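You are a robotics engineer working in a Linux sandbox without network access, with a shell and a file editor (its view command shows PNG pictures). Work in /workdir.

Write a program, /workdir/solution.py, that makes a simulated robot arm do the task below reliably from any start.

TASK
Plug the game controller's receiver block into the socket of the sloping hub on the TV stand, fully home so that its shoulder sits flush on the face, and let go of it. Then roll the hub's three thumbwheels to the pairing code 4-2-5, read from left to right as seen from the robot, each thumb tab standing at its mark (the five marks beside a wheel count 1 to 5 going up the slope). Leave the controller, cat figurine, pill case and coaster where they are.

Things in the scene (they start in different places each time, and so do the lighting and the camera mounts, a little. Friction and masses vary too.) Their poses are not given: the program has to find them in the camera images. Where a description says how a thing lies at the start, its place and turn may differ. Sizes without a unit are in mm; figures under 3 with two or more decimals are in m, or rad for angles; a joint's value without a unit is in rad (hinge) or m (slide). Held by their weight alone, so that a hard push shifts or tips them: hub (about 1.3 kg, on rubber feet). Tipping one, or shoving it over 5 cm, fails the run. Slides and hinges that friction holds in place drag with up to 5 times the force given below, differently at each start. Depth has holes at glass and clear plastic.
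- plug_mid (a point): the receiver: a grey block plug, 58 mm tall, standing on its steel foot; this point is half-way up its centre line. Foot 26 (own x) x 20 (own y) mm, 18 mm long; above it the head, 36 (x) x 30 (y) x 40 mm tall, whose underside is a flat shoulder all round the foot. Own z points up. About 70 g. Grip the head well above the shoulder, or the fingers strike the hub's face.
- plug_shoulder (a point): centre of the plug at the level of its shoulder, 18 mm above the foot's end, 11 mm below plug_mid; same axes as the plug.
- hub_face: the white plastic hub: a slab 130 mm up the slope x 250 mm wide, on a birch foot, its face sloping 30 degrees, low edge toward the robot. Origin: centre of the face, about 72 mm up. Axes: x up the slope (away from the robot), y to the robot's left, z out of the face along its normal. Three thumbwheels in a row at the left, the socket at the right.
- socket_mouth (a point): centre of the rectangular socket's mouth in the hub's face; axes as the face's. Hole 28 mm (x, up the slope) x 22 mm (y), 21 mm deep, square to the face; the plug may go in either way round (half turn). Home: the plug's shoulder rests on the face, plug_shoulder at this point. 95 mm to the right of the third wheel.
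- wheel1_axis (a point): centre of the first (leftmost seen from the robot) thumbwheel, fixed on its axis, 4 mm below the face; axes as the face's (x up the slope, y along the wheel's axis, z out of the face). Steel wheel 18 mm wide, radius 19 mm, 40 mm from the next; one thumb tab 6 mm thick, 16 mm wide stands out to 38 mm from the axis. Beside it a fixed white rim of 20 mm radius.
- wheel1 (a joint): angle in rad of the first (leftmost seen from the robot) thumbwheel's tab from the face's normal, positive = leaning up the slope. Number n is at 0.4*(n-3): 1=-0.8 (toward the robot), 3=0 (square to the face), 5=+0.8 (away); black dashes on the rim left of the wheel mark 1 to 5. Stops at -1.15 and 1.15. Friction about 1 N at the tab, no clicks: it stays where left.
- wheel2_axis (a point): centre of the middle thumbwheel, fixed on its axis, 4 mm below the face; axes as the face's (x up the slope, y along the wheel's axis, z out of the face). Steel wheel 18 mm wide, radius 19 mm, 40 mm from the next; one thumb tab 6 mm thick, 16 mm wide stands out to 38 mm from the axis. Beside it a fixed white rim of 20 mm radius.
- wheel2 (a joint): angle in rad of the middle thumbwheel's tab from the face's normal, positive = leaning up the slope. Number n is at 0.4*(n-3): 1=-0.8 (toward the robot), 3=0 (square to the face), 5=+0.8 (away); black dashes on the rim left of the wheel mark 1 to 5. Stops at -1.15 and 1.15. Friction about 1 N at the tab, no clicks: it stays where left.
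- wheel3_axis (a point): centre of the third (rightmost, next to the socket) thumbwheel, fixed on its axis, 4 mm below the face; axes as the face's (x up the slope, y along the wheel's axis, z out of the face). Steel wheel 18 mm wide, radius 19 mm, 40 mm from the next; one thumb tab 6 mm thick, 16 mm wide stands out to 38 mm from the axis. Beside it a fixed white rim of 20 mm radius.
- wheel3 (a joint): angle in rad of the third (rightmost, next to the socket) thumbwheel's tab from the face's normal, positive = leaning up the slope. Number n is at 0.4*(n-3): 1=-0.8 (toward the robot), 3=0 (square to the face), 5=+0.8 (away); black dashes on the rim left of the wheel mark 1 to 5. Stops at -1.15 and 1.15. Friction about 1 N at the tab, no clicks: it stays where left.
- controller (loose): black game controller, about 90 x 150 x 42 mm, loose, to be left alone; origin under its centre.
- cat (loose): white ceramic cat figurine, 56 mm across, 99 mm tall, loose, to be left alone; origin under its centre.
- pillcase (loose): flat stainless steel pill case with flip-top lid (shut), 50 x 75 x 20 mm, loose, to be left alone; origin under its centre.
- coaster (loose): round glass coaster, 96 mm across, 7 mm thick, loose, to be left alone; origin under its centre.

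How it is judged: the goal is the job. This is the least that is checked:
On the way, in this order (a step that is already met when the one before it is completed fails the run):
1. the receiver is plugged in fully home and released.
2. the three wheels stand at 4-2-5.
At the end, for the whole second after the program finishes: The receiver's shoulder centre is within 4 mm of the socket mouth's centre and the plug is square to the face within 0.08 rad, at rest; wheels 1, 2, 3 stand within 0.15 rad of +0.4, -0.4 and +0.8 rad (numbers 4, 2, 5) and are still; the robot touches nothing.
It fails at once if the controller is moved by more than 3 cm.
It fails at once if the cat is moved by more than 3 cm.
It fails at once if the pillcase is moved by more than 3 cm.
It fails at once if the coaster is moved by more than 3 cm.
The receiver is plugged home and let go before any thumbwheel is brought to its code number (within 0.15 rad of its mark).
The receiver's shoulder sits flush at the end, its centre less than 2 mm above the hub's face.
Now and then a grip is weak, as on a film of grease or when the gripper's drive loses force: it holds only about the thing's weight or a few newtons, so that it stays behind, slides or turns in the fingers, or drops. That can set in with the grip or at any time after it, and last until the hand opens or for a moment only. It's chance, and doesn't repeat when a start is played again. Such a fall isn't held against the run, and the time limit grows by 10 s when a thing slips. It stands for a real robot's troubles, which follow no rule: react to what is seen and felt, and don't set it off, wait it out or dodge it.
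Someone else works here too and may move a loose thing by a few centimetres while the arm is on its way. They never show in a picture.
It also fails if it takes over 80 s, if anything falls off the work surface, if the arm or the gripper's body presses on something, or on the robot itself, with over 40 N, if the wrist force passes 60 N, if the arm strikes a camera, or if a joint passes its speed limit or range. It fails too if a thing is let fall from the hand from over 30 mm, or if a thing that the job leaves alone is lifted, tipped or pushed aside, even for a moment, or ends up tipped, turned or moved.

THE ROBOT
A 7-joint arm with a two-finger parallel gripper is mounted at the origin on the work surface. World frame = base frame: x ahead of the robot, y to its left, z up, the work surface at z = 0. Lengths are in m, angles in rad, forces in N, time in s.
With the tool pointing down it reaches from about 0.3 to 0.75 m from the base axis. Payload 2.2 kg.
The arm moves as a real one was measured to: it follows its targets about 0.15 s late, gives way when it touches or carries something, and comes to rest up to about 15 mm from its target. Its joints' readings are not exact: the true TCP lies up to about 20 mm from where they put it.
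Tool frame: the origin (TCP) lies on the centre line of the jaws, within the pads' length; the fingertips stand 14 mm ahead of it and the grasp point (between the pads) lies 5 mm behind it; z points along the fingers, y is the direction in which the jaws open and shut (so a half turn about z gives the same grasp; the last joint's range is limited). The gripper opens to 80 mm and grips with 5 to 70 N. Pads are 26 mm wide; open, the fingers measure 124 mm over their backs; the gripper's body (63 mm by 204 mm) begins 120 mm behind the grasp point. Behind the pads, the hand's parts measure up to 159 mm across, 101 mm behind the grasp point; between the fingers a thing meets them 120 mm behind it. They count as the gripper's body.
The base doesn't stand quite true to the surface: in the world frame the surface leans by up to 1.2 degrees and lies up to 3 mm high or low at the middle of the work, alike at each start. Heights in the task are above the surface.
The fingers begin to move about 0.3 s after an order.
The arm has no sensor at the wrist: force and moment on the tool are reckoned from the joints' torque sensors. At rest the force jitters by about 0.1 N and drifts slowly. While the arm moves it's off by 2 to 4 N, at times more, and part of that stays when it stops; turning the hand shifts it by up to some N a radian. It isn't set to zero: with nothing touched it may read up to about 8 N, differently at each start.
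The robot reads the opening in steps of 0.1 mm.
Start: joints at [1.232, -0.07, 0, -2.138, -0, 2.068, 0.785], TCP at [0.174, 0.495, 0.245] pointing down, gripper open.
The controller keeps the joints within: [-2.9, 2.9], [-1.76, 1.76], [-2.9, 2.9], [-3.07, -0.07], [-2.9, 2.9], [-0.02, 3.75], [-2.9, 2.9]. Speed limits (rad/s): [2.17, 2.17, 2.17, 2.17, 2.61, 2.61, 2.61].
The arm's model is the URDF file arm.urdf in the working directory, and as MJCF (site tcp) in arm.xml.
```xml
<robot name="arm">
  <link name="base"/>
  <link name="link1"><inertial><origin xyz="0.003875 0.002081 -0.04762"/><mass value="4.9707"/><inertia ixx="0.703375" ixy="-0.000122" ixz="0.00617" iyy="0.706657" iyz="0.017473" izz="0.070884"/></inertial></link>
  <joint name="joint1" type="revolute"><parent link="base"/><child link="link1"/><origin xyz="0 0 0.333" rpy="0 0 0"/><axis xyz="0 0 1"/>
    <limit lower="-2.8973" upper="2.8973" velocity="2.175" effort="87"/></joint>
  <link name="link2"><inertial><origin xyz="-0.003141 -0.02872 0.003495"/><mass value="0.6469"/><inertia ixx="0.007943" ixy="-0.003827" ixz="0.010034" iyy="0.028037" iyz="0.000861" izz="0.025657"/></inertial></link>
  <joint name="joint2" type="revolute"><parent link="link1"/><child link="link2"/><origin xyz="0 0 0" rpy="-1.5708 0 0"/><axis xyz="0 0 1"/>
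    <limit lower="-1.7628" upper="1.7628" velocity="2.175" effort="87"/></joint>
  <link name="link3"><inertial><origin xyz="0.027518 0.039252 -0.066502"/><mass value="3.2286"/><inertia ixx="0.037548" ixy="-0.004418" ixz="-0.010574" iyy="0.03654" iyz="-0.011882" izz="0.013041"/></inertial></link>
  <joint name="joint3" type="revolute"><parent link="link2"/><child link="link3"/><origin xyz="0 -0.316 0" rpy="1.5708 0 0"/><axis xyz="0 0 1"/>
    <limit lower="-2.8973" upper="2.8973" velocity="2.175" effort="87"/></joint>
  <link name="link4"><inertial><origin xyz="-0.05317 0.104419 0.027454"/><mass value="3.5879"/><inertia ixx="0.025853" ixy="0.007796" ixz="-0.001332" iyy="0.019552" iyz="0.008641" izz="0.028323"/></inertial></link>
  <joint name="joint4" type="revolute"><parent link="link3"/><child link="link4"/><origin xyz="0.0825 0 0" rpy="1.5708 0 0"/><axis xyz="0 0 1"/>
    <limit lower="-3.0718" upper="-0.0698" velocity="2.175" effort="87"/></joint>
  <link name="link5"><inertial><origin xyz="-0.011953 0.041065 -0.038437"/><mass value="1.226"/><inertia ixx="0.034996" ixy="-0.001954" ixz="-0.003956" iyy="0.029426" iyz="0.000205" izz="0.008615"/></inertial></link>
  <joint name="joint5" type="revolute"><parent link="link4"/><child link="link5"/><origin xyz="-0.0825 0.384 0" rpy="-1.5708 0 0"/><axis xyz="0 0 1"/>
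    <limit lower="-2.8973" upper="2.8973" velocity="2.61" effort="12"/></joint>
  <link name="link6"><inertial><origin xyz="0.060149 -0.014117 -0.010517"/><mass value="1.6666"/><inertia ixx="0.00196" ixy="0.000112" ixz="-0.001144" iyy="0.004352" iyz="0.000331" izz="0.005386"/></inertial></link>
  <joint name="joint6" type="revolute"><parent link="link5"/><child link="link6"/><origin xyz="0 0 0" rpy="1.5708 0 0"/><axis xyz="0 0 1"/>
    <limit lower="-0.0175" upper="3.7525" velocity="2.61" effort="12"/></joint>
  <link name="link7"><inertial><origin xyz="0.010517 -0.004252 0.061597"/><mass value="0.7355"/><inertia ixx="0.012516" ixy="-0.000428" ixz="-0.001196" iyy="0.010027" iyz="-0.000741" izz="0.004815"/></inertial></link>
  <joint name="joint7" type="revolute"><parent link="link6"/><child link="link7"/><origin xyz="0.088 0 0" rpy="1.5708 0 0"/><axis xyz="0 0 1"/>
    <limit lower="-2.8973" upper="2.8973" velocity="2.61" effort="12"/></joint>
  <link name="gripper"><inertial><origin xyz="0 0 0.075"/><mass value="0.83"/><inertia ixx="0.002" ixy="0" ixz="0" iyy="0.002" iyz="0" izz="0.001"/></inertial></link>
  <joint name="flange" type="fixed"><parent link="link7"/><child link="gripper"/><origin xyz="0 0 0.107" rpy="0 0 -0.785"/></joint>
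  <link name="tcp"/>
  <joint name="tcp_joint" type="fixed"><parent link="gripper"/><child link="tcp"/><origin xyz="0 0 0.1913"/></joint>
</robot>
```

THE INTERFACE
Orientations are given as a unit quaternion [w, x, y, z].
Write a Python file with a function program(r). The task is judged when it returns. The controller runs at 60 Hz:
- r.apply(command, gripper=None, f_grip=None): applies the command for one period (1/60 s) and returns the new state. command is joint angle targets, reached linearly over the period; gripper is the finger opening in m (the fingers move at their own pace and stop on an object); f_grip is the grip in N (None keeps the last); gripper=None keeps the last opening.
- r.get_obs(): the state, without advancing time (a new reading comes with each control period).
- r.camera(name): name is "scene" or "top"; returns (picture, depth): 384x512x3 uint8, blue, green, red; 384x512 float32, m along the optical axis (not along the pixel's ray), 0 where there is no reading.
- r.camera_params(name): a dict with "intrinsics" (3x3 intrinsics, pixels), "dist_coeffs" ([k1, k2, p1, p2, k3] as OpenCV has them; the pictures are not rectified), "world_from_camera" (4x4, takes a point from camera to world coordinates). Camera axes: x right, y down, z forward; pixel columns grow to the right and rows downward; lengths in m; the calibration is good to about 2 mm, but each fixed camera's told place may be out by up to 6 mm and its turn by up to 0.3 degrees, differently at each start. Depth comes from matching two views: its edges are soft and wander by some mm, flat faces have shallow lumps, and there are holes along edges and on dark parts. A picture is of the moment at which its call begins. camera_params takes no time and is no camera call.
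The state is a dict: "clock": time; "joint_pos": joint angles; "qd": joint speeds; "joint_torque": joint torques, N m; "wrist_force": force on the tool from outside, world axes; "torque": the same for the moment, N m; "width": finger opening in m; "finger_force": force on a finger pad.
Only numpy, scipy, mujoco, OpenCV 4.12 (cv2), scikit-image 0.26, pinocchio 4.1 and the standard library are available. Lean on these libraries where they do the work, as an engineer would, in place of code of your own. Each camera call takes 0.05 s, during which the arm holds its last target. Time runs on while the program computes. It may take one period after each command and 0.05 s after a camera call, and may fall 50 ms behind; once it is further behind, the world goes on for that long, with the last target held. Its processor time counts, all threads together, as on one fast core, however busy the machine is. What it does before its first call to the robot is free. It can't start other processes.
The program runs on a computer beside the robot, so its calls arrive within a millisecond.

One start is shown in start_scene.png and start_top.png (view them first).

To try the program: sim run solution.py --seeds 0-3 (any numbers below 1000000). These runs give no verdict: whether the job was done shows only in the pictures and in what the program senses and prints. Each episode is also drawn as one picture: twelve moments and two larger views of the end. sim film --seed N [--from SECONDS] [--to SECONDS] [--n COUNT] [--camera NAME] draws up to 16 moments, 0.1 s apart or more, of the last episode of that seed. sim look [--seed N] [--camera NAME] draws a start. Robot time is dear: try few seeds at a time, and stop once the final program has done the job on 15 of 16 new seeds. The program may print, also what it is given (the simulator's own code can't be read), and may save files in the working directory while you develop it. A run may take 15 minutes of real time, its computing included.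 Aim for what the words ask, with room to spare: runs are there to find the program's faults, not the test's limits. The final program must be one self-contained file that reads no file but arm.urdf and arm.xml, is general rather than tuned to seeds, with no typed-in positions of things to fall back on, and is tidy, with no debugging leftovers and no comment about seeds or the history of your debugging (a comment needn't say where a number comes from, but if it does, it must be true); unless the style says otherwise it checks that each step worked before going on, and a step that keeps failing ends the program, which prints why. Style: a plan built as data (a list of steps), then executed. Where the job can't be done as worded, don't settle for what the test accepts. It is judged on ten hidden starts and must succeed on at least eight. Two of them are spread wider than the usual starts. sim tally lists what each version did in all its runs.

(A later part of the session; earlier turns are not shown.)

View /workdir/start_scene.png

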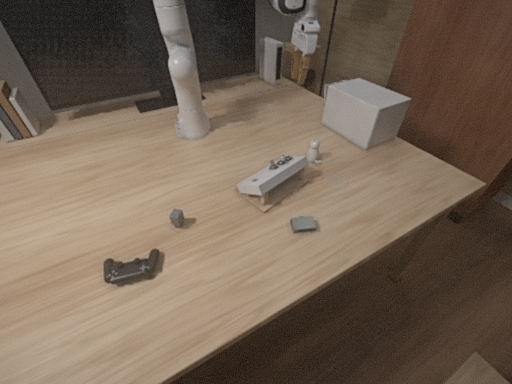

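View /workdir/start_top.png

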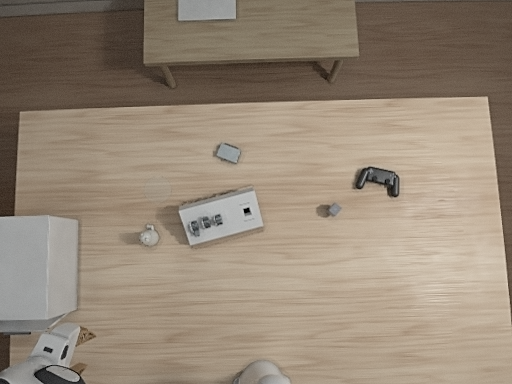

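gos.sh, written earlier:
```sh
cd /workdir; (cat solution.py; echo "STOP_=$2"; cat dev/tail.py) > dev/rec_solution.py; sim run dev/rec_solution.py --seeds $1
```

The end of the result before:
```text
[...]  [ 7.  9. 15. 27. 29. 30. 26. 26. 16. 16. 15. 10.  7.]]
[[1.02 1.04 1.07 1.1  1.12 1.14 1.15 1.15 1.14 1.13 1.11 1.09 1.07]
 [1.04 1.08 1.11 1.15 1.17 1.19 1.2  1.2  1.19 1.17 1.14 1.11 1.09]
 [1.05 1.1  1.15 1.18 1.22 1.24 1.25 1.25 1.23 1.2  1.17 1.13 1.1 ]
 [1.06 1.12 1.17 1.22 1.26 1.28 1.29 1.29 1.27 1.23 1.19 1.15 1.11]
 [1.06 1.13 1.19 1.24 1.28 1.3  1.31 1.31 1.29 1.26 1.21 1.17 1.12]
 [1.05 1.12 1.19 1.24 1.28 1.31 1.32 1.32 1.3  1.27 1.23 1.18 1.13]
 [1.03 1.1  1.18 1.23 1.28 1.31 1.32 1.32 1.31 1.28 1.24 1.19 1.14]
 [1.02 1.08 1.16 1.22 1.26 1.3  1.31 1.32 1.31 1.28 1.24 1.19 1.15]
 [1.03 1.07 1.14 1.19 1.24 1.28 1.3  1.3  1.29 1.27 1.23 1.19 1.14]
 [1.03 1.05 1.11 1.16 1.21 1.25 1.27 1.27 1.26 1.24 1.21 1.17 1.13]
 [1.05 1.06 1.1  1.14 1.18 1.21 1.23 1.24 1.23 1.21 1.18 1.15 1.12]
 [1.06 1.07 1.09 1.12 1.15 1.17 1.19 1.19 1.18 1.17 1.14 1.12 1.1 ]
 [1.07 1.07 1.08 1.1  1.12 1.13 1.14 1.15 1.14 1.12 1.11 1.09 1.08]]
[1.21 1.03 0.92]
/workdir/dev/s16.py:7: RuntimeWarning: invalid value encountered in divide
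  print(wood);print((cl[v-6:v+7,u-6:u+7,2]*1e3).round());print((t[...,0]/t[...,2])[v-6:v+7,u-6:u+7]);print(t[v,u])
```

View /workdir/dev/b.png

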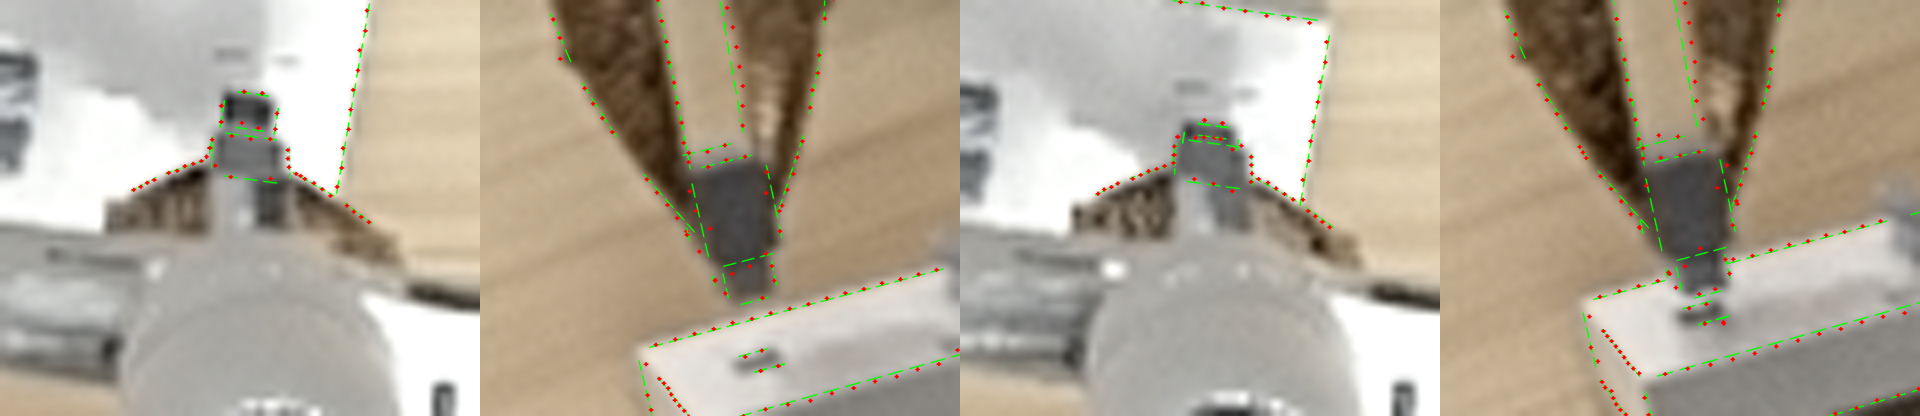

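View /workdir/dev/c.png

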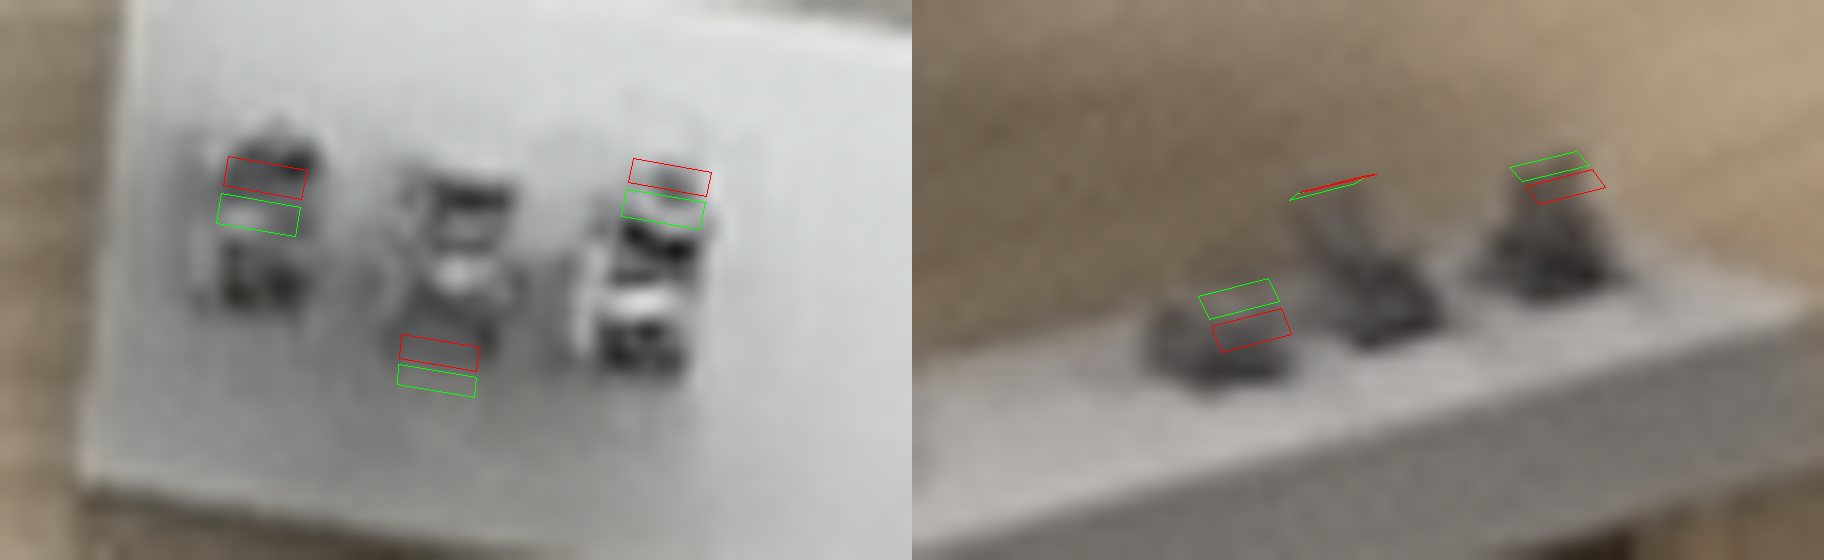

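```bash
cd /workdir && cat > dev/s17.py <<'E'
from rp import *
import solution as S,glob
def win(b,name,c):
    H=inv(b.frame('hub'));keep=S.AXLES;on=b.plug_on
    v=TabView.__new__(TabView);cam=b.cameras[name]
    S.AXLES=[carry(H,c)-(0,0,.016)]+keep[1:];b.plug_on=None
    W,R=S.WHEEL,S.RIM;S.WHEEL=S.RIM=box((0,.01),(0,.01),(0,.01))
    try:v.__init__(b,name,0)
    finally:S.AXLES=keep;b.plug_on=on;S.WHEEL,S.RIM=W,R
    return v
def drawn(b,v,name,T):
    d=v.fixed
    for p in PLUG:d=v.add(d,p,inv(b.frame(name))@T)
    return d
if __name__=='__main__':
  sl=np.arange(-20,21,2.)
  for k in '9570 4820 2783 9968 2852 8675 6381 653 1962 3985 2902 1'.split():
    L=load(k);St=L['steps'];b=at(L,0)
    I=[i for i,l in enumerate(L['looks']) if 'after' in l and l['state'][2]=='hand']
    for i in I[-3:]:
        b=at(L,i,'after');H=inv(b.frame('hub'));hz=(H@b.frame('hand'))[2,3];t=L['looks'][i]['t']
        zs=[(H@b.hand(s[1]['joint_pos']))[2,3] for s in St if t-1.5<s[1]['clock']<t+12 and s[1]['width']>.02 and s[1]['finger_force']>20 and s[3]]
        if not zs:continue
        P=b.frame('plug');n=b.frame('hub')[:3,2];truth=hz-min(zs)-.0003
        P0=pose(n*(truth-(H@P)[2,3]))@P;o=[];st=b.save()
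        for name in CAMERAS:
            v=win(b,name,carry(P0,(0,0,.011)));m=v.depth_misfit([drawn(b,v,name,pose(n*s*MM)@P0) for s in sl]+[v.fixed]);o.append(m)
        e=[]
        for s in (-10,-5,0,5,10):
            b.restore(st);e.append(share(best_plug(b,[('hand',inv(b.frame('hand'))@pose(n*s*MM)@P0,[3*MM,.2*MM,1*MM,.003,.04,.003])],1.,1)))
        print(k,i,'z %2.0f'%(truth*1e3),'edge err %+.1f'%(((H@P)[2,3]-truth)*1e3),np.array(e),'depth top %+3.0f scene %+3.0f both %+3.0f'%tuple(sl[m[:-1].argmin()] for m in(o[0],o[1],o[0]+o[1])),'scene',(o[1][[1,5,7,10,13,15,19,21]]-o[1][:-1].min()).round())
E
python dev/s17.py
```

```text
9570 3 z 48 edge err -3.0 [0.49 0.64 0.59 0.59 0.47] depth top  -2 scene  +0 both  +0 scene [498. 227.  87.   0. 131. 229. 410. 798.]
9570 4 z 31 edge err -3.4 [0.52 0.67 0.62 0.61 0.46] depth top  -6 scene  +0 both  -2 scene [373. 179.  89.   0. 179. 310. 492. 848.]
9570 5 z  0 edge err -0.4 [0.62 0.53 0.71 0.57 0.56] depth top  -4 scene  +4 both  +2 scene [338. 202. 141.  45.  28. 116. 239. 673.]
4820 5 z 46 edge err +0.3 [0.51 0.57 0.73 0.64 0.47] depth top  +0 scene  +0 both  +0 scene [389. 230. 129.   0.  49. 125. 260. 583.]
4820 6 z 28 edge err +1.0 [0.58 0.66 0.58 0.58 0.47] depth top  +4 scene  +2 both  +2 scene [294. 191. 120.  20.  71. 176. 332. 653.]
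4820 7 z -0 edge err +0.4 [0.76 0.66 0.72 0.61 0.45] depth top  +0 scene  +4 both  +4 scene [166. 105.  72.  28.   6.  45.  90. 441.]
2783 3 z 45 edge err +0.6 [0.44 0.55 0.64 0.58 0.47] depth top  +6 scene  +2 both  +2 scene [468. 278. 151.  13.  87. 192. 388. 649.]
2783 4 z 27 edge err +1.0 [0.48 0.57 0.61 0.6  0.55] depth top  +4 scene  +4 both  +4 scene [338. 214. 152.  49.  53. 175. 314. 663.]
2783 5 z  0 edge err -0.4 [0.69 0.66 0.83 0.59 0.63] depth top  -2 scene  +2 both  +2 scene [248. 147.  91.  10.  32.  84. 199. 540.]
9968 7 z 45 edge err +0.2 [0.53 0.59 0.66 0.61 0.47] depth top  -2 scene  +4 both  +2 scene [491. 277. 147.  16.  32. 149. 361. 643.]
9968 8 z 28 edge err +1.1 [0.54 0.58 0.57 0.6  0.54] depth top  -2 scene  +2 both  +2 scene [429. 268. 169.  33.  89. 225. 445. 800.]
9968 9 z  0 edge err -0.1 [0.64 0.54 0.68 0.53 0.51] depth top  +0 scene  +2 both  +2 scene [294. 176. 118.  27.  33.  76. 198. 598.]
2852 5 z 57 edge err -11.9 [0.7  0.58 0.5  0.44 0.31] depth top  -4 scene -12 both -10 scene [ 95.   3.  65. 221. 341. 423. 568. 553.]
2852 8 z 44 edge err +1.7 [0.51 0.52 0.69 0.68 0.51] depth top  +8 scene  +6 both  +6 scene [462. 243. 137.   6.   0.  70. 239. 569.]
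2852 9 z 26 edge err +1.9 [0.47 0.41 0.64 0.66 0.51] depth top +20 scene  +2 both  +2 scene [337. 185. 114.  16.  46. 132. 270. 655.]
8675 5 z 44 edge err -0.5 [0.45 0.57 0.66 0.55 0.39] depth top  +2 scene  +0 both  +2 scene [459. 237. 137.   0.  88. 172. 311. 705.]
8675 6 z 29 edge err -0.8 [0.48 0.52 0.6  0.54 0.49] depth top  +2 scene  +2 both  +2 scene [413. 260. 176.  19.  63. 160. 366. 762.]
6381 3 z 44 edge err +2.1 [0.45 0.52 0.59 0.57 0.41] depth top  +0 scene  +2 both  +2 scene [525. 304. 172.  11.  46. 126. 277. 686.]
6381 4 z 26 edge err +2.3 [0.47 0.55 0.61 0.61 0.52] depth top  -4 scene  +4 both  +4 scene [381. 253. 182.  55.  56. 178. 414. 740.]
653 3 z 45 edge err +0.6 [0.53 0.56 0.62 0.61 0.55] depth top  +2 scene  +2 both  +2 scene [608. 368. 241.  33.  65. 184. 393. 762.]
653 4 z 28 edge err +2.6 [0.46 0.54 0.57 0.58 0.49] depth top  +2 scene  +2 both  +2 scene [462. 284. 184.  38.  72. 208. 471. 805.]
1962 5 z 49 edge err -4.1 [0.69 0.68 0.63 0.47 0.37] depth top  -6 scene  -2 both  -2 scene [521. 239.  60.   2. 172. 285. 525. 784.]
1962 6 z 32 edge err -3.4 [0.63 0.57 0.61 0.51 0.48] depth top  -6 scene  -2 both  -2 scene [327. 153.  59.  36. 266. 420. 618. 881.]
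3985 3 z 37 edge err +1.5 [0.53 0.59 0.61 0.54 0.5 ] depth top  +0 scene  +4 both  +4 scene [468. 296. 203.  58.  14. 123. 318. 662.]
3985 4 z  1 edge err -0.8 [0.68 0.61 0.68 0.53 0.53] depth top  +0 scene  +6 both  +4 scene [314. 209. 144.  54.   0.  67. 238. 628.]
2902 3 z 48 edge err +2.1 [0.42 0.57 0.8  0.78 0.54] depth top  +6 scene  +2 both  +2 scene [486. 309. 204.  47.  70. 180. 337. 600.]
2902 4 z  1 edge err +1.1 [0.72 0.77 0.83 0.74 0.52] depth top -20 scene  +2 both  +2 scene [ 86.  42.  26.   1.  31.  78. 169. 355.]
1 3 z 48 edge err +0.4 [0.51 0.59 0.64 0.58 0.45] depth top  +6 scene  +4 both  +4 scene [511. 268. 152.  36.  67. 181. 448. 709.]
1 4 z  0 edge err +0.4 [0.56 0.58 0.77 0.64 0.59] depth top  -8 scene  +2 both  +2 scene [351. 206. 141.  24.  81. 184. 386. 670.]
```

```bash
cd /workdir && cp solution.py dev/v45.py && cat > /tmp/e.py <<'E'
import sys;sys.path.insert(0,'dev');import ed;from ed import *
# move the drawing class ahead of its users
i=ed.s.index('class TabView:');j=ed.s.index('def read_tab(');cls=ed.s[i:j];ed.s=ed.s[:i]+ed.s[j:]
a=cls.index('    def add(self');tail=cls[a:]
tail=tail.replace("back = inv(T)","back = inv(self.from_world @ T)")
tail=tail.replace('''    def blur(self''','''    def with_plug(self, T):
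        return self.add(self.add(self.fixed, PLUG[0], T), PLUG[1], T)

    def blur(self''')
head='''class Window:
    """Draws what one camera should see round a point, but for the tabs and the plug, to compare with what it gave."""

    HALF, FINE = 14, 2

    def __init__(self, belief, name, centre):
        camera, self.from_world, self.hub = belief.cameras[name], inv(belief.frame(name)), belief.frame("hub")
        centre = carry(self.from_world, centre)
        u, v = np.clip(np.round(camera.project(centre)), self.HALF, np.array([511, 383]) - self.HALF).astype(int)
        window = np.s_[v - self.HALF:v + self.HALF + 1, u - self.HALF:u + self.HALF + 1]
        self.picture, self.depth = camera.picture[window], camera.depth[window]
        self.backdrop = centre[2] + 0.08        # whatever lies beyond counts alike
        self.size = size = 2 * self.HALF + 1
        fine = (np.arange(size * self.FINE) + 0.5) / self.FINE - 0.5 - self.HALF
        self.gaps = np.arange(-self.HALF, self.HALF + 1)[:, None] - fine
        self.rays = camera.rays(np.dstack(np.meshgrid(u + fine, v + fine))).reshape(-1, 3)
        self.fixed = np.full(len(self.rays), 3.0), np.zeros(len(self.rays), int)
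        parts = [(TABLE_TOP, belief.frame("table")), (SLAB, self.hub)]
        parts += [(part, self.hub @ pose(axle)) for axle in AXLES for part in (WHEEL, RIM)]
        parts += [(part, belief.frame("hand")) for part in belief.fingers + PALM]
        for prism, T in parts:
            self.fixed = self.add(self.fixed, prism, T)

'''
rep('def share(match):',head+tail+'def share(match):')
rep('''    views = [TabView(belief, name, wheel) for name in CAMERAS]
''','''    views = [Window(belief, name, carry(belief.frame("hub"), AXLES[wheel] + (0, 0, 0.016))) for name in CAMERAS]
''')
between('def best_plug(','def resting(','''def depth_support(belief, near):
    """A function that tells how much better a plug at a pose explains the depth round the pose near than none does.

    A plug that is there and in view scores about 0.4 to 1.5."""
    windows = [Window(belief, name, carry(near, (0, 0, 11 * MM))) for name in CAMERAS]
    without = sum(window.depth_misfit([window.fixed])[0] for window in windows)
    return lambda T: (without - sum(window.depth_misfit([window.with_plug(T)])[0] for window in windows)) / 1000


def best_plug(belief, guesses, radius, finalists=3, favour_first=0.0):
    """Adopt the best of several (parent, pose, sigma) for the plug, by edges and depth.

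    Returns the share of its edges that match, or 0 if the depth shows no plug there."""
    start, scores, fits = belief.save(), [], []
    poses = [belief.frame(parent) @ T for parent, T, _ in guesses]
    support, favour = depth_support(belief, poses[0]), favour_first * (np.arange(len(guesses)) == 0)
    for guess, T in zip(guesses, poses):
        belief.put_plug(*guess)
        views = [Edges(belief, name, "plug") for name in CAMERAS]
        edges = sum(v.search(radius) * len(v.points) for v in views) / (sum(len(v.points) for v in views) + 8)
        scores.append(edges + 0.5 * support(T))
    for i in np.argsort(scores + 2 * favour)[::-1][:finalists]:
        belief.restore(start)
        belief.put_plug(*guesses[i])
        match = belief.refit({"plug": radius})["plug"]
        bulk = support(belief.frame("plug"))
        fits.append((match[0] / (match[1] + 8) + bulk + favour[i], share(match) * (bulk > 0.15), belief.save()))
    _, quality, state = max(fits, key=lambda fit: fit[0])
    belief.restore(state)
    return quality


''')
between('''    camera, cloud = belief.cameras["top"], belief.cloud("top")
    on_hub''','''    on_hub = ''','''    camera, cloud = belief.cameras["top"], belief.cloud("top")
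    nearest = ndimage.distance_transform_edt(np.isnan(cloud[..., 2]), return_distances=False, return_indices=True)
    cloud = cloud[tuple(nearest)]
''')
between('''        known = np.isfinite(points[..., 2])''','''def in_socket(''','''        height = cv2.GaussianBlur(np.where(region, points[..., 2], 0), (0, 0), 1.2)
        peaks = (height == cv2.dilate(height, np.ones((5, 5)))) & (height > 0.025) & (height < 0.07)
        height[taken] = 0
        peaks &= height == cv2.dilate(height, np.ones((11, 11)))
        for v, u in np.argwhere(peaks & grey & region):
            window = np.s_[max(v - 8, 0):v + 9, max(u - 8, 0):u + 9]
            place = points[window][region[window] & (height[window] > height[v, u] - 0.01)][:, :2].mean(0)
            a_tab = support == "hub" and height[v, u] < 0.045 and place[1] > AXLES[2][1] - 0.02
            if height[v, u] > 0 and not a_tab:
                yield support, place, height[v, u]


def find_plug(belief, taken=None):
    """Look for the plug; return whether it was found. Until other things' pixels are known, only a standing one counts."""
    belief.plug_on = None
    start, fits = belief.save(), []
    for support, place, height in sorted(plug_spots(belief, taken), key=lambda spot: -spot[2])[:4]:
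        tall = height > 0.046
        if taken is None and not tall:
            break
        sigma = [0.01, 0.01, 0.3 * MM, 0.003, 0.003, 0.2]
        guesses = [(support, pose((*place, 0), (0, 0, yaw)) @ T, sigma)
                   for T in (STANDING if tall else LYING) for yaw in np.arange(0, np.pi, np.pi / 10)]
        if support == "hub" and np.linalg.norm(place - SOCKET[:2]) < 0.02:
            guesses += [in_socket(proud * MM) for proud in (0, 6, 12)]
        belief.restore(start)
        fits.append((best_plug(belief, guesses, 2.5, 4), belief.save()))
        if fits[-1][0] > (0.5 if tall else 0.65):
            break
    quality, state = max(fits, key=lambda fit: fit[0], default=(0, start))
    belief.restore(state if quality > 0.42 else start)
    return quality > 0.42


''')
rep('''"""Look for the plug; return whether it was found. Until other things' pixels are known, only a standing one counts."""''','''"""Look for the plug and return whether it was found; until other things are known, it must be standing."""''')
between('''        belief, gripped = self.belief''','''    def seen_in_socket''','''        belief = self.belief
        start, expected, hand = belief.save(), belief.plug_in_parent(), belief.frame("hand")
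        slips = list(product([0], range(-18, 19, 6), np.linspace(-1, 1, 11)))
        slips += product((-7, 7), range(-12, 13, 6), [0])
        slipped = [pose((x * MM, 0, 8 * MM), (0, turn, 0)) @ pose((0, 0, (z - 8) * MM)) @ expected
                   for x, z, turn in slips]
        support = depth_support(belief, hand @ expected)
        slipped.sort(key=lambda T: -support(hand @ T))
        guesses = [("hand", expected, [2.5 * MM, 0.2 * MM, 1 * MM, 0.003, 0.02, 0.003])]
        guesses += [("hand", T, [3 * MM, 0.2 * MM, 1.5 * MM, 0.003, 0.08, 0.003]) for T in slipped[:4]]
        if best_plug(belief, guesses, 1.0, 4, favour_first=0.12) < 0.3:
            belief.restore(start)
            raise StepFailed("the plug cannot be made out between the fingers")
        return twist(inv(self.grasp.tool), belief.plug_in_parent())

''')
rep('''        match = best_plug(self.belief, [in_socket(proud * MM) for proud in (0, 6, 12, 18)], 1.0, 4)
        sunk = share(match) > 0.4 and''','''        quality = best_plug(self.belief, [in_socket(proud * MM) for proud in (0, 6, 12, 18)], 1.0, 4)
        sunk = quality > 0.35 and''')
rep('''            match = best_plug(belief, [in_socket(proud * MM) for proud in (0, 6, 12)], 1.0, 2)
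            if share(match) < 0.4 or''','''            quality = best_plug(belief, [in_socket(proud * MM) for proud in (0, 6, 12, 18)], 1.0, 2)
            if quality < 0.35 or''')
rep('''            press.run(12.0, 30 * MM)
''','''            stopped = press.run(12.0, offset[2] + 13 * MM)
''')
rep("            if proud < 1.2 * MM:","            if stopped and proud < 1.2 * MM:")
rep("stopped = press.run(5.0, gap + 5 * MM)","stopped = press.run(5.0, gap + FOOT_LENGTH / 2)")
rep("gap + FOOT_LENGTH + 6 * MM","gap + FOOT_LENGTH + 7 * MM")
rep("abs(depth - FOOT_LENGTH) < 4 * MM","abs(depth - FOOT_LENGTH) < 5 * MM")
done()
E
python /tmp/e.py; awk 'length>120{print FILENAME": "FNR": "length}' solution.py
cat > dev/s18.py <<'E'
from rp import *
import glob
class A:width=.028
def job(b,l):
    j=Job.__new__(Job);j.belief=b;j.arm=A;j.grasp=Grasp(*l['grasp']);return j
for k in '3249 9570 4820 2783 9968 2852 8675 6381 653 1962 3985 2902 1 3305'.split():
    L=load(k);St=L['steps'];taken=None
    for i,l in enumerate(L['looks']):
        if 'after' not in l:continue
        b=at(L,i,'after');H=inv(b.frame('hub'))
        if l['state'][2] is None:
            old=b.frame('plug') if b.plug_on else None;t=time.time();f=find_plug(b,taken);t=time.time()-t
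            if f:
                P=b.frame('plug');print(k,i,'find',P[:3,3]*1e3,'up %.1f'%P[2,2],'d',None if old is None else (P-old)[:3,3]*1e3,'bulk %.2f q %.2f'%(depth_support(b,P)(P),share(b.fit({'plug':0})['plug'])),'%.2fs'%t)
                if i and taken is None:
                    c=b.cloud('top');c[PLUG_SURROUNDS.distance(carry(inv(P)@b.frame('table'),c))<0]=0;taken=ndimage.binary_opening((c[...,2]>.015)&(c[...,2]<.135))
            else:print(k,i,'NOT FOUND',[(s[0],s[1],s[2]) for s in plug_spots(b,taken)])
        elif l['state'][2]=='hub' and L['looks'][i-1]['state'][2]=='hand':
            q=best_plug(b,[in_socket(p*MM) for p in(0,6,12,18)],1.,2);P=b.frame('plug');print(k,i,'seat q %.2f bulk %.2f'%(q,depth_support(b,P)(P)),(H@P)[:3,3]*1e3)
        elif l['state'][2]=='hand' and 0.045<(H@b.frame('hand'))[2,3]<.09 and L['looks'][i-1]['state'][2]!='hand':
            hz=(H@b.frame('hand'))[2,3];t=l['t']
            zs=[(H@b.hand(s[1]['joint_pos']))[2,3] for s in St if t<s[1]['clock']<t+8 and s[1]['width']>.02 and s[1]['finger_force']>20 and s[3]]
            truth=hz-min(zs)-.0003 if zs else np.nan;st=b.save();E=nudged(l['state'][3],l['state'][0][Belief.PLUG]);o=[];ref=None
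            for z,a in((0,0),(8,0),(-10,0),(0,.3),(6,-.5)):
                b.restore(st);b.put_plug('hand',pose((0,0,.008),(0,a,0))@pose((0,0,(z-8)*MM))@E,[1e-3]*6);t0=time.time()
                try:job(b,l).see_held_plug();T=H@b.frame('plug');ref=T if ref is None else ref;o.append('%+.1f/%+.1f/%+.2f'%((T[2,3]-truth)*1e3,(T-ref)[0,3]*1e3,T[0,2]))
                except StepFailed:o.append('fail')
            print(k,i,'held',o,'%.2fs'%(time.time()-t0))
        if i==1:
            q=best_plug(b,[in_socket(p*MM) for p in(0,6,12,18)],1.,2);P=b.frame('plug');print(k,i,'   empty socket q %.2f bulk %.2f'%(q,depth_support(b,P)(P)))
E
python dev/s18.py
```

```text
3249 0 find [ 382.17 -355.98   16.47] up 1.0 d None bulk 1.35 q 0.68 0.87s
3249 1 find [ 381.69 -355.37   17.24] up 1.0 d None bulk 1.33 q 0.70 1.33s
3249 1    empty socket q 0.00 bulk -1.15
9570 0 find [ 389.46 -378.7    16.05] up 1.0 d None bulk 1.38 q 0.78 0.79s
9570 1 find [ 393.68 -377.78   16.43] up 1.0 d [-0.36  0.2  -0.02] bulk 1.32 q 0.72 0.80s
9570 1    empty socket q 0.00 bulk -1.03
9570 3 held ['-3.0/+0.0/+0.00', '-1.6/+0.9/+0.07', '-1.6/+0.9/+0.07', '-0.5/+2.2/+0.10', '-2.1/-4.8/+0.52'] 0.73s
9570 6 seat q 0.72 bulk 1.00 [ -0.35 -85.61   0.71]
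4820 0 find [ 476.34 -403.46   16.86] up 1.0 d None bulk 1.56 q 0.68 0.78s
4820 1 find [ 476.85 -401.29   17.54] up 1.0 d [0.53 0.33 0.01] bulk 1.43 q 0.67 0.78s
4820 1    empty socket q 0.00 bulk -1.00
4820 3 find [ 483.25 -388.16   16.6 ] up 1.0 d [ 0.3   0.12 -0.03] bulk 1.25 q 0.66 0.76s
4820 5 held ['+0.3/+0.0/+0.00', '+1.4/+0.3/+0.01', '+1.4/+0.3/+0.01', '+0.4/-0.2/+0.01', '+0.3/-0.5/+0.02'] 0.76s
4820 8 seat q 0.82 bulk 0.93 [ -0.72 -85.64   0.75]
2783 0 find [ 305.4  -303.47   17.88] up 1.0 d None bulk 1.07 q 0.67 0.75s
2783 1 find [ 306.23 -301.43   18.42] up 1.0 d [-0.06  0.22 -0.05] bulk 1.17 q 0.72 0.77s
2783 1    empty socket q 0.00 bulk -0.59
2783 3 held ['+1.3/+0.0/-0.01', '+0.5/-1.8/+0.02', '+0.5/-1.8/+0.02', '+1.3/-0.5/+0.00', '+1.1/-0.9/+0.00'] 0.74s
2783 6 seat q 0.78 bulk 0.98 [ -0.42 -85.53   0.78]
9968 0 find [ 487.72 -302.74   17.83] up 1.0 d None bulk 1.39 q 0.60 0.76s
9968 1 find [ 487.82 -299.5    18.63] up 1.0 d [0.21 0.26 0.01] bulk 1.36 q 0.61 0.76s
9968 1    empty socket q 0.00 bulk -0.61
9968 3 held ['+nan/+0.0/-0.01', '+nan/-3.0/-0.00', '+nan/+2.7/-0.11', '+nan/-8.7/-0.03', '+nan/-4.7/+0.13'] 0.75s
9968 4 find [412.9  -36.23  16.43] up 0.0 d [-0.06 -0.11 -0.  ] bulk 1.04 q 0.55 3.29s
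9968 7 held ['+0.4/+0.0/-0.00', '+2.5/+1.4/+0.01', '+2.5/+1.4/+0.01', '+0.1/+0.5/-0.03', '-0.3/-0.4/-0.04'] 0.76s
9968 10 seat q 0.82 bulk 1.06 [ -0.47 -85.47   0.51]
2852 0 find [ 611.72 -181.56   17.56] up 1.0 d None bulk 1.22 q 0.68 0.79s
2852 1 find [ 612.13 -179.68   17.73] up 1.0 d [-0.02  0.26 -0.  ] bulk 1.20 q 0.70 0.74s
2852 1    empty socket q 0.00 bulk -1.04
2852 3 find [ 586.53 -171.24   16.95] up 1.0 d [ 0.05  0.11 -0.01] bulk 1.30 q 0.67 0.73s
2852 5 held ['-11.1/+0.0/-0.01', '-12.0/-1.0/-0.06', '-12.0/-1.0/-0.06', '-11.5/-0.7/-0.03', '-11.7/-1.4/-0.04'] 0.67s
2852 6 find [ 358.62 -219.32   17.94] up 1.0 d [ 0.09  0.08 -0.01] bulk 1.07 q 0.73 0.68s
2852 8 held ['+1.6/+0.0/-0.01', '+0.7/-1.9/-0.01', '+0.7/-1.9/-0.01', '+1.4/-0.6/-0.03', '+1.3/-1.3/-0.04'] 0.76s
2852 10 seat q 0.59 bulk 0.82 [  0.29 -84.67   0.42]
8675 0 find [ 511.05 -290.64   17.24] up 1.0 d None bulk 1.18 q 0.72 0.78s
8675 1 find [ 510.46 -289.22   17.99] up 1.0 d [-0.26  0.37 -0.08] bulk 1.08 q 0.69 0.73s
8675 1    empty socket q 0.00 bulk -1.04
8675 3 find [ 531.52 -271.96   17.63] up 1.0 d [-0.13  0.09 -0.03] bulk 1.13 q 0.71 0.73s
8675 5 held ['+0.0/+0.0/+0.00', '+0.7/+0.4/+0.00', '+0.7/+0.4/+0.00', '-0.3/+0.6/-0.02', '-0.4/-0.0/-0.01'] 0.70s
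8675 7 seat q 0.75 bulk 0.90 [ -1.09 -85.93   0.4 ]
6381 0 find [ 465.31 -420.49   16.06] up 1.0 d None bulk 1.51 q 0.69 0.73s
6381 1 find [ 463.92 -417.57   17.41] up 1.0 d [ 0.01  0.42 -0.08] bulk 1.61 q 0.71 1.44s
6381 1    empty socket q 0.00 bulk -0.60
6381 3 held ['+2.1/+0.0/-0.00', '+1.2/-0.4/+0.10', '+1.2/-0.4/+0.10', '+1.9/-0.1/+0.06', '+1.6/-0.2/-0.00'] 0.73s
6381 5 seat q 0.80 bulk 0.99 [ -0.72 -85.32   0.73]
653 0 find [ 571.13 -231.11   18.3 ] up 1.0 d None bulk 1.18 q 0.64 0.71s
653 1 find [ 572.34 -228.09   18.48] up 1.0 d [-0.24 -0.05 -0.03] bulk 1.25 q 0.64 0.73s
653 1    empty socket q 0.00 bulk -1.10
653 3 held ['-0.6/+0.0/-0.00', '+1.9/+0.7/+0.03', '+1.9/+0.7/+0.03', '+3.1/+1.3/+0.08', '-0.5/-0.9/+0.01'] 0.70s
653 5 seat q 0.75 bulk 0.88 [ -0.63 -85.2   -0.15]
1962 0 find [ 559.94 -259.73   18.41] up 1.0 d None bulk 1.29 q 0.65 0.68s
1962 1 find [ 560.17 -257.81   18.75] up 1.0 d [0.21 0.1  0.05] bulk 1.25 q 0.67 0.69s
1962 1    empty socket q 0.00 bulk -1.23
1962 3 find [ 548.32 -237.86   18.53] up 1.0 d [0.18 0.12 0.04] bulk 1.22 q 0.66 0.65s
1962 5 held ['-3.9/+0.0/+0.00', '-4.5/-0.4/-0.00', '-4.5/-0.4/-0.00', '-4.0/+1.4/-0.02', '-4.2/+0.8/-0.02'] 0.67s
3985 0 find [ 503.53 -360.91   16.89] up 1.0 d None bulk 1.53 q 0.68 0.76s
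3985 1 find [ 505.31 -360.12   17.36] up 1.0 d [-0.02  0.11 -0.02] bulk 1.56 q 0.70 0.73s
3985 1    empty socket q 0.00 bulk -0.65
3985 3 held ['+1.3/+0.0/-0.05', '+0.5/-2.0/-0.01', '-0.0/-0.8/-0.05', '+2.1/-2.6/+0.01', '+1.7/-2.0/+0.00'] 0.70s
3985 5 seat q 0.75 bulk 0.79 [ -0.74 -85.49   0.45]
2902 0 find [ 362.59 -268.01   16.43] up 1.0 d None bulk 1.24 q 0.80 0.78s
2902 1 find [ 364.33 -267.51   17.04] up 1.0 d [0.05 0.15 0.04] bulk 1.12 q 0.78 0.88s
2902 1    empty socket q 0.00 bulk -1.09
2902 3 held ['+1.4/+0.0/-0.00', '+2.2/+0.3/-0.01', '+2.2/+0.3/-0.01', '+1.6/-0.1/+0.00', '+1.5/+0.1/-0.01'] 0.70s
2902 5 seat q 0.78 bulk 0.97 [ -0.45 -85.89   0.98]
1 0 find [ 483.6  -343.62   18.58] up 1.0 d None bulk 1.37 q 0.68 0.78s
1 1 find [ 484.36 -342.72   18.94] up 1.0 d [ 0.07  0.46 -0.01] bulk 1.31 q 0.77 1.57s
1 1    empty socket q 0.00 bulk -0.63
1 3 held ['-0.5/+0.0/-0.01', '+1.3/-1.4/+0.05', '+1.3/-1.4/+0.05', '-0.3/-1.4/+0.02', '-0.3/+0.3/-0.02'] 0.65s
1 5 seat q 0.80 bulk 0.95 [ -0.41 -84.96   1.45]
3305 0 find [ 494.4  -183.83   16.88] up 1.0 d None bulk 1.29 q 0.73 0.72s
3305 1 find [ 494.81 -182.68   17.25] up 1.0 d [ 0.38  0.51 -0.02] bulk 1.32 q 0.70 0.69s
3305 1    empty socket q 0.00 bulk -1.26
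3305 3 find [ 474.17 -194.36   16.92] up 1.0 d [-0.01  0.12 -0.  ] bulk 1.25 q 0.78 0.60s
3305 5 held ['+1.3/+0.0/-0.00', '+2.3/+0.6/-0.01', '+2.3/+0.6/-0.01', '+2.5/+0.6/+0.00', '+1.5/+0.2/-0.02'] 0.64s
3305 7 seat q 0.74 bulk 0.97 [ -0.4  -86.03   0.78]
```

```bash
cd /workdir && cat > /tmp/e.py <<'E'
import sys;sys.path.insert(0,'dev');from ed import *
rep('''    for view, other in product(views, range(3)):
        if other != wheel and angles[other] is not None:
            view.fixed = view.with_tab(view.fixed, other, angles[other])
''','''    for view in views:
        if belief.plug_on:
            view.fixed = view.with_plug(belief.frame("plug"))
        for other, angle in enumerate(angles):
            if other != wheel and angle is not None:
                view.fixed = view.with_tab(view.fixed, other, angle)
''')
rep("A plug that is there and in view scores about 0.4 to 1.5.","In plain view, a plug that is there scores about +1, and one that is not about -1.")
done()
E
python /tmp/e.py; cat > dev/s19.py <<'E'
from rp import *
for k in '9570 4820 2783 9968 2852 8675 6381 653 1962 3985 2902 1 3305'.split():
    L=load(k)
    for i,l in enumerate(L['looks']):
        if 'after' in l and l['state'][2]=='table' and l['fits'][-1][0]=={'plug':2}:
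            b=at(L,i,'after');P=at(L,i).frame('plug');st=b.save();b.put_plug('table',nudged(l['state'][3],l['state'][0][Belief.PLUG]),[1e-3]*6);P=b.frame('plug');f=depth_support(b,P)
            G=[pose((x*MM,y*MM,0))@P for x,y in ((10,0),(-10,0),(0,10),(0,-10),(7,7),(7,-7),(-7,7),(-7,-7))]
            print(k,i,l['fits'][-1][1]['plug'].round(),'support %.2f'%f(P),'best shifted %.2f'%max(map(f,G)),'worst %.2f'%min(map(f,G)))
E
python dev/s19.py; python dev/s10.py 653 6381 9570| grep start
```

```text
9570 2 [30. 42.] support 0.65 best shifted 0.54 worst 0.10
4820 2 [ 8. 43.] support 0.12 best shifted 0.70 worst -0.36
4820 4 [26. 41.] support 0.66 best shifted 0.45 worst -0.01
2783 2 [22. 31.] support 0.51 best shifted 0.53 worst 0.10
9968 2 [21. 32.] support 0.65 best shifted 0.48 worst 0.14
9968 5 [40. 83.] support 1.04 best shifted 0.66 worst 0.39
9968 6 [24. 41.] support 0.63 best shifted 0.44 worst 0.18
2852 2 [ 8. 27.] support -0.30 best shifted -0.07 worst -0.51
2852 4 [20. 30.] support 0.50 best shifted 0.34 worst 0.14
2852 7 [25. 34.] support 0.62 best shifted 0.46 worst 0.16
8675 2 [ 1. 28.] support -0.41 best shifted -0.09 worst -0.70
8675 4 [21. 34.] support 0.78 best shifted 0.43 worst 0.18
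6381 2 [25. 37.] support 0.92 best shifted 0.71 worst 0.21
653 2 [24. 32.] support 0.38 best shifted 0.29 worst -0.08
1962 2 [ 5. 31.] support -0.23 best shifted 0.13 worst -0.57
1962 4 [25. 37.] support 0.85 best shifted 0.47 worst 0.17
3985 2 [22. 34.] support 0.81 best shifted 0.66 worst 0.23
2902 2 [22. 36.] support 0.47 best shifted 0.49 worst 0.06
1 2 [22. 34.] support 0.36 best shifted 0.38 worst -0.01
3305 2 [ 4. 27.] support -0.19 best shifted 0.09 worst -0.42
3305 4 [20. 32.] support 0.51 best shifted 0.46 worst 0.07
653 hub moved [-0.44  0.02 -2.85] start [-0.84  0.32 -0.4 ] end err [-0.14 -0.03  0.07]
6381 hub moved [ 0.17 -0.2  -3.96] start [-0.78  0.68 -0.7 ] end err [-0.06 -0.08 -0.09]
9570 hub moved [0.18 0.1  0.6 ] start [-0.27  0.5  -0.58] end err [-0.03  0.11 -0.11]
```

```bash
cd /workdir && cat > /tmp/e.py <<'E'
import sys;sys.path.insert(0,'dev');from ed import *
between('''        if match[1] > 8 and (share''','''            raise StepFailed("the plug has been moved")''','''        plug = belief.frame("plug")
        still_there = share(match) + depth_support(belief, plug)(plug) > 0.6
        if match[1] > 8 and not (still_there and np.linalg.norm(twist(before, plug)[:3]) < 6 * MM):
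''')
rep('''        tool = belief.frame("plug") @ grasp.tool
        arm.move(tool @ pose''','''        tool = plug @ grasp.tool
        arm.move(tool @ pose''')
done()
E
python /tmp/e.py; awk 'length>120{print FILENAME": "FNR": "length}' solution.py; sim run solution.py --seeds 201,203
```

```text
seed 201: ran (46.59 s, 1.12 s of it while the program computed)
  peaks (forces smoothed over 0.04 s; joint_speed as a share of its limit): {'wrist_N': 14.42, 'joint_speed': 0.51}
  printed:
      0.7 s  survey: hub at [0.589 0.026 0.053], tabs at -0.19, +0.73, -0.30
      3.2 s  locate plug: on the table at [ 0.382 -0.356  0.017]
      8.1 s  take plug: fingers at 28.5 mm
     11.1 s  present plug: it has slid +1, +1 mm and turned -0.00 rad in the fingers
     15.9 s  insert plug: 21.2 mm deep after 0.0 s of searching
     17.5 s  release plug: done
     18.7 s  seat plug: shoulder +0.4 mm off the face, tilt 0.020 rad
     24.0 s  gauge fingertips: the hand is -1.0 mm higher and +3.2 mm further uphill than it was seen
     31.4 s  roll wheel 3: the tab was felt at its mark
     38.4 s  roll wheel 2: the tab was felt at its mark
     43.8 s  roll wheel 1: the tab was felt at its mark
     45.3 s  inspect: tabs at +0.36, -0.43, +0.68
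    The plug is home and the code is set.
seed 203: ran (50.54 s, 1.32 s of it while the program computed)
  peaks (forces smoothed over 0.04 s; joint_speed as a share of its limit): {'wrist_N': 11.19, 'joint_speed': 0.6}; upsets: ['plug was moved 23 mm at 3.9 s']
  printed:
      0.7 s  survey: hub at [ 0.618  0.    -0.159], tabs at -0.28, +0.72, -0.66
      2.9 s  locate plug: on the table at [ 0.56  -0.258  0.019]
      4.8 s  take plug: failed: the plug has been moved
      6.9 s  locate plug: on the table at [ 0.548 -0.238  0.018]
     11.8 s  take plug: fingers at 27.4 mm
     14.2 s  present plug: it has slid +0, +1 mm and turned -0.00 rad in the fingers
     18.9 s  insert plug: 16.8 mm deep after 0.9 s of searching
     20.5 s  release plug: done
     21.9 s  seat plug: shoulder +0.4 mm off the face, tilt 0.017 rad
     27.2 s  gauge fingertips: the hand is +0.1 mm higher and +2.0 mm further uphill than it was seen
     35.0 s  roll wheel 3: the tab was felt at its mark
     42.2 s  roll wheel 2: the tab was felt at its mark
     47.7 s  roll wheel 1: the tab was felt at its mark
     49.2 s  inspect: tabs at +0.33, -0.45, +0.72
    The plug is home and the code is set.
seed 201 drawn, picture: /workdir/pics/film_50_201.png
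seed 203 drawn, picture: /workdir/pics/film_50_203.png
2 run
```

```bash
cd /workdir && md5sum solution.py; sim run solution.py --seeds 300-303
```

```text
4c0a105f5bf3b626f303a931a31b53c8  solution.py
seed 300: ran (80.58 s, 2.1 s of it while the program computed)
  peaks (forces smoothed over 0.04 s; joint_speed as a share of its limit): {'wrist_N': 11.68, 'joint_speed': 0.73}; upsets: ['plug was moved 15 mm at 4.6 s']
  printed:
      0.8 s  survey: hub at [ 0.461  0.047 -0.148], tabs at -0.52, +0.56, -0.57
      3.2 s  locate plug: on the table at [ 0.588 -0.32   0.015]
      8.7 s  take plug: fingers at 27.7 mm
     12.1 s  present plug: failed: it has slid -25, +10 mm and turned -0.83 rad in the fingers
     19.1 s  locate plug: put back on the table
     22.0 s  take plug: failed: the plug has been moved
     24.2 s  locate plug: on the table at [ 0.423 -0.17   0.017]
     42.9 s  take plug: fingers at 27.9 mm
     45.1 s  present plug: it has slid -2, +0 mm and turned +0.01 rad in the fingers
     49.5 s  insert plug: 17.0 mm deep after 0.0 s of searching
     51.1 s  release plug: done
     52.6 s  seat plug: shoulder +0.5 mm off the face, tilt 0.017 rad
     57.6 s  gauge fingertips: the hand is -0.9 mm higher and +1.7 mm further uphill than it was seen
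     64.4 s  roll wheel 3: the tab was felt at its mark
     71.4 s  roll wheel 2: the tab was felt at its mark
     77.1 s  roll wheel 1: the tab was felt at its mark
     79.3 s  inspect: tabs at +0.43, -0.43, +0.76
    The plug is home and the code is set.
seed 301: ran (52.83 s, 1.62 s of it while the program computed)
  peaks (forces smoothed over 0.04 s; joint_speed as a share of its limit): {'wrist_N': 11.21, 'joint_speed': 0.74}; upsets: ['plug was moved 23 mm at 4.0 s']
  printed:
      0.8 s  survey: hub at [ 0.454 -0.03   0.261], tabs at -0.85, +0.54, -0.56
      3.2 s  locate plug: on the table at [ 0.496 -0.326  0.016]
      5.5 s  take plug: failed: the plug has been moved
      7.9 s  locate plug: on the table at [ 0.512 -0.312  0.016]
     12.9 s  take plug: fingers at 27.9 mm
     16.0 s  present plug: it has slid -1, +1 mm and turned +0.00 rad in the fingers
     20.7 s  insert plug: 16.4 mm deep after 0.0 s of searching
     22.3 s  release plug: done
     23.5 s  seat plug: shoulder +0.8 mm off the face, tilt 0.027 rad
     28.5 s  gauge fingertips: the hand is -2.4 mm higher and +1.1 mm further uphill than it was seen
     35.8 s  roll wheel 3: the tab was felt at its mark
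     42.6 s  roll wheel 2: the tab was felt at its mark
     49.3 s  roll wheel 1: the tab was felt at its mark
     51.5 s  inspect: tabs at +0.37, -0.53, +0.70
    The plug is home and the code is set.
seed 302: ran (50.92 s, 1.7 s of it while the program computed)
  peaks (forces smoothed over 0.04 s; joint_speed as a share of its limit): {'wrist_N': 11.93, 'joint_speed': 0.6}; upsets: ['plug was moved 35 mm at 3.9 s']
  printed:
      0.8 s  survey: hub at [0.474 0.173 0.034], tabs at -0.21, +0.75, -0.76
      3.1 s  locate plug: on the table at [ 0.48  -0.276  0.016]
      5.4 s  take plug: failed: the plug has been moved
      7.5 s  locate plug: on the table at [ 0.446 -0.264  0.016]
     12.5 s  take plug: fingers at 28.0 mm
     15.5 s  present plug: it has slid -1, +0 mm and turned -0.00 rad in the fingers
     20.5 s  insert plug: 16.1 mm deep after 0.0 s of searching
     22.1 s  release plug: done
     23.6 s  seat plug: shoulder +1.0 mm off the face, tilt 0.027 rad
     28.6 s  gauge fingertips: the hand is -1.3 mm higher and +2.3 mm further uphill than it was seen
     35.6 s  roll wheel 3: the tab was felt at its mark
     42.3 s  roll wheel 2: the tab was felt at its mark
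     47.6 s  roll wheel 1: the tab was felt at its mark
     49.6 s  inspect: tabs at +0.36, -0.48, +0.66
    The plug is home and the code is set.
seed 303: ran (50.37 s, 1.17 s of it while the program computed)
  peaks (forces smoothed over 0.04 s; joint_speed as a share of its limit): {'wrist_N': 12.06, 'joint_speed': 0.51}
  printed:
      0.8 s  survey: hub at [ 0.576  0.106 -0.134], tabs at -0.76, +0.35, -0.54
      3.0 s  locate plug: on the table at [ 0.534 -0.289  0.017]
      7.7 s  take plug: fingers at 27.7 mm
     10.7 s  present plug: it has slid +0, +1 mm and turned -0.00 rad in the fingers
     15.3 s  insert plug: 16.3 mm deep after 0.6 s of searching
     16.8 s  release plug: done
     21.1 s  seat plug: pressed; shoulder -2.0 mm off the face
     27.0 s  gauge fingertips: the hand is +0.9 mm higher and +6.0 mm further uphill than it was seen
     34.9 s  roll wheel 3: the tab was felt at its mark
     41.2 s  roll wheel 2: the tab was felt at its mark
     47.3 s  roll wheel 1: the tab was felt at its mark
     49.1 s  inspect: tabs at +0.38, -0.46, +0.81
    The plug is home and the code is set.
seed 300 drawn, picture: /workdir/pics/film_54_300.png
seed 301 drawn, picture: /workdir/pics/film_54_301.png
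seed 302 drawn, picture: /workdir/pics/film_54_302.png
seed 303 drawn, picture: /workdir/pics/film_54_303.png
4 run
```

```bash
cd /workdir && sim film --seed 300 --from 3.5 --to 23 --n 16
```

View /workdir/pics/part_7_300.png

```bash
cd /workdir && bash dev/gos.sh 300 12.5 | grep " s  \|rec \|upset"
```

```text
picture: /workdir/pics/part_7_300.png
```

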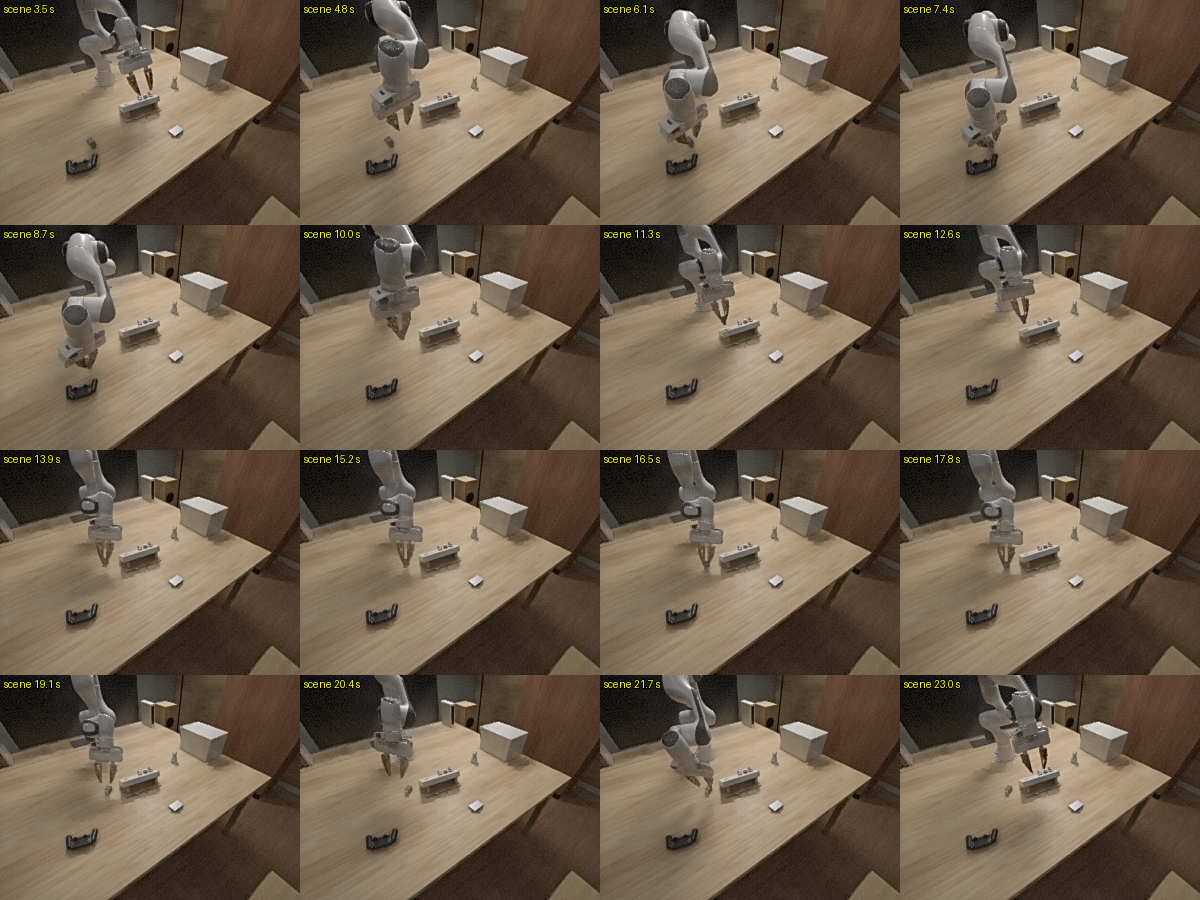

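```text
  peaks (forces smoothed over 0.04 s; joint_speed as a share of its limit): {'wrist_N': 2.28, 'joint_speed': 0.61}; upsets: ['plug was moved 15 mm at 4.4 s']
      0.8 s  survey: hub at [ 0.461  0.047 -0.148], tabs at -0.52, +0.56, -0.57
      3.0 s  locate plug: on the table at [ 0.588 -0.32   0.016]
      8.8 s  take plug: fingers at 26.4 mm
     11.9 s  present plug: failed: it has slid -23, +11 mm and turned -0.80 rad in the fingers
    rec 2741
```

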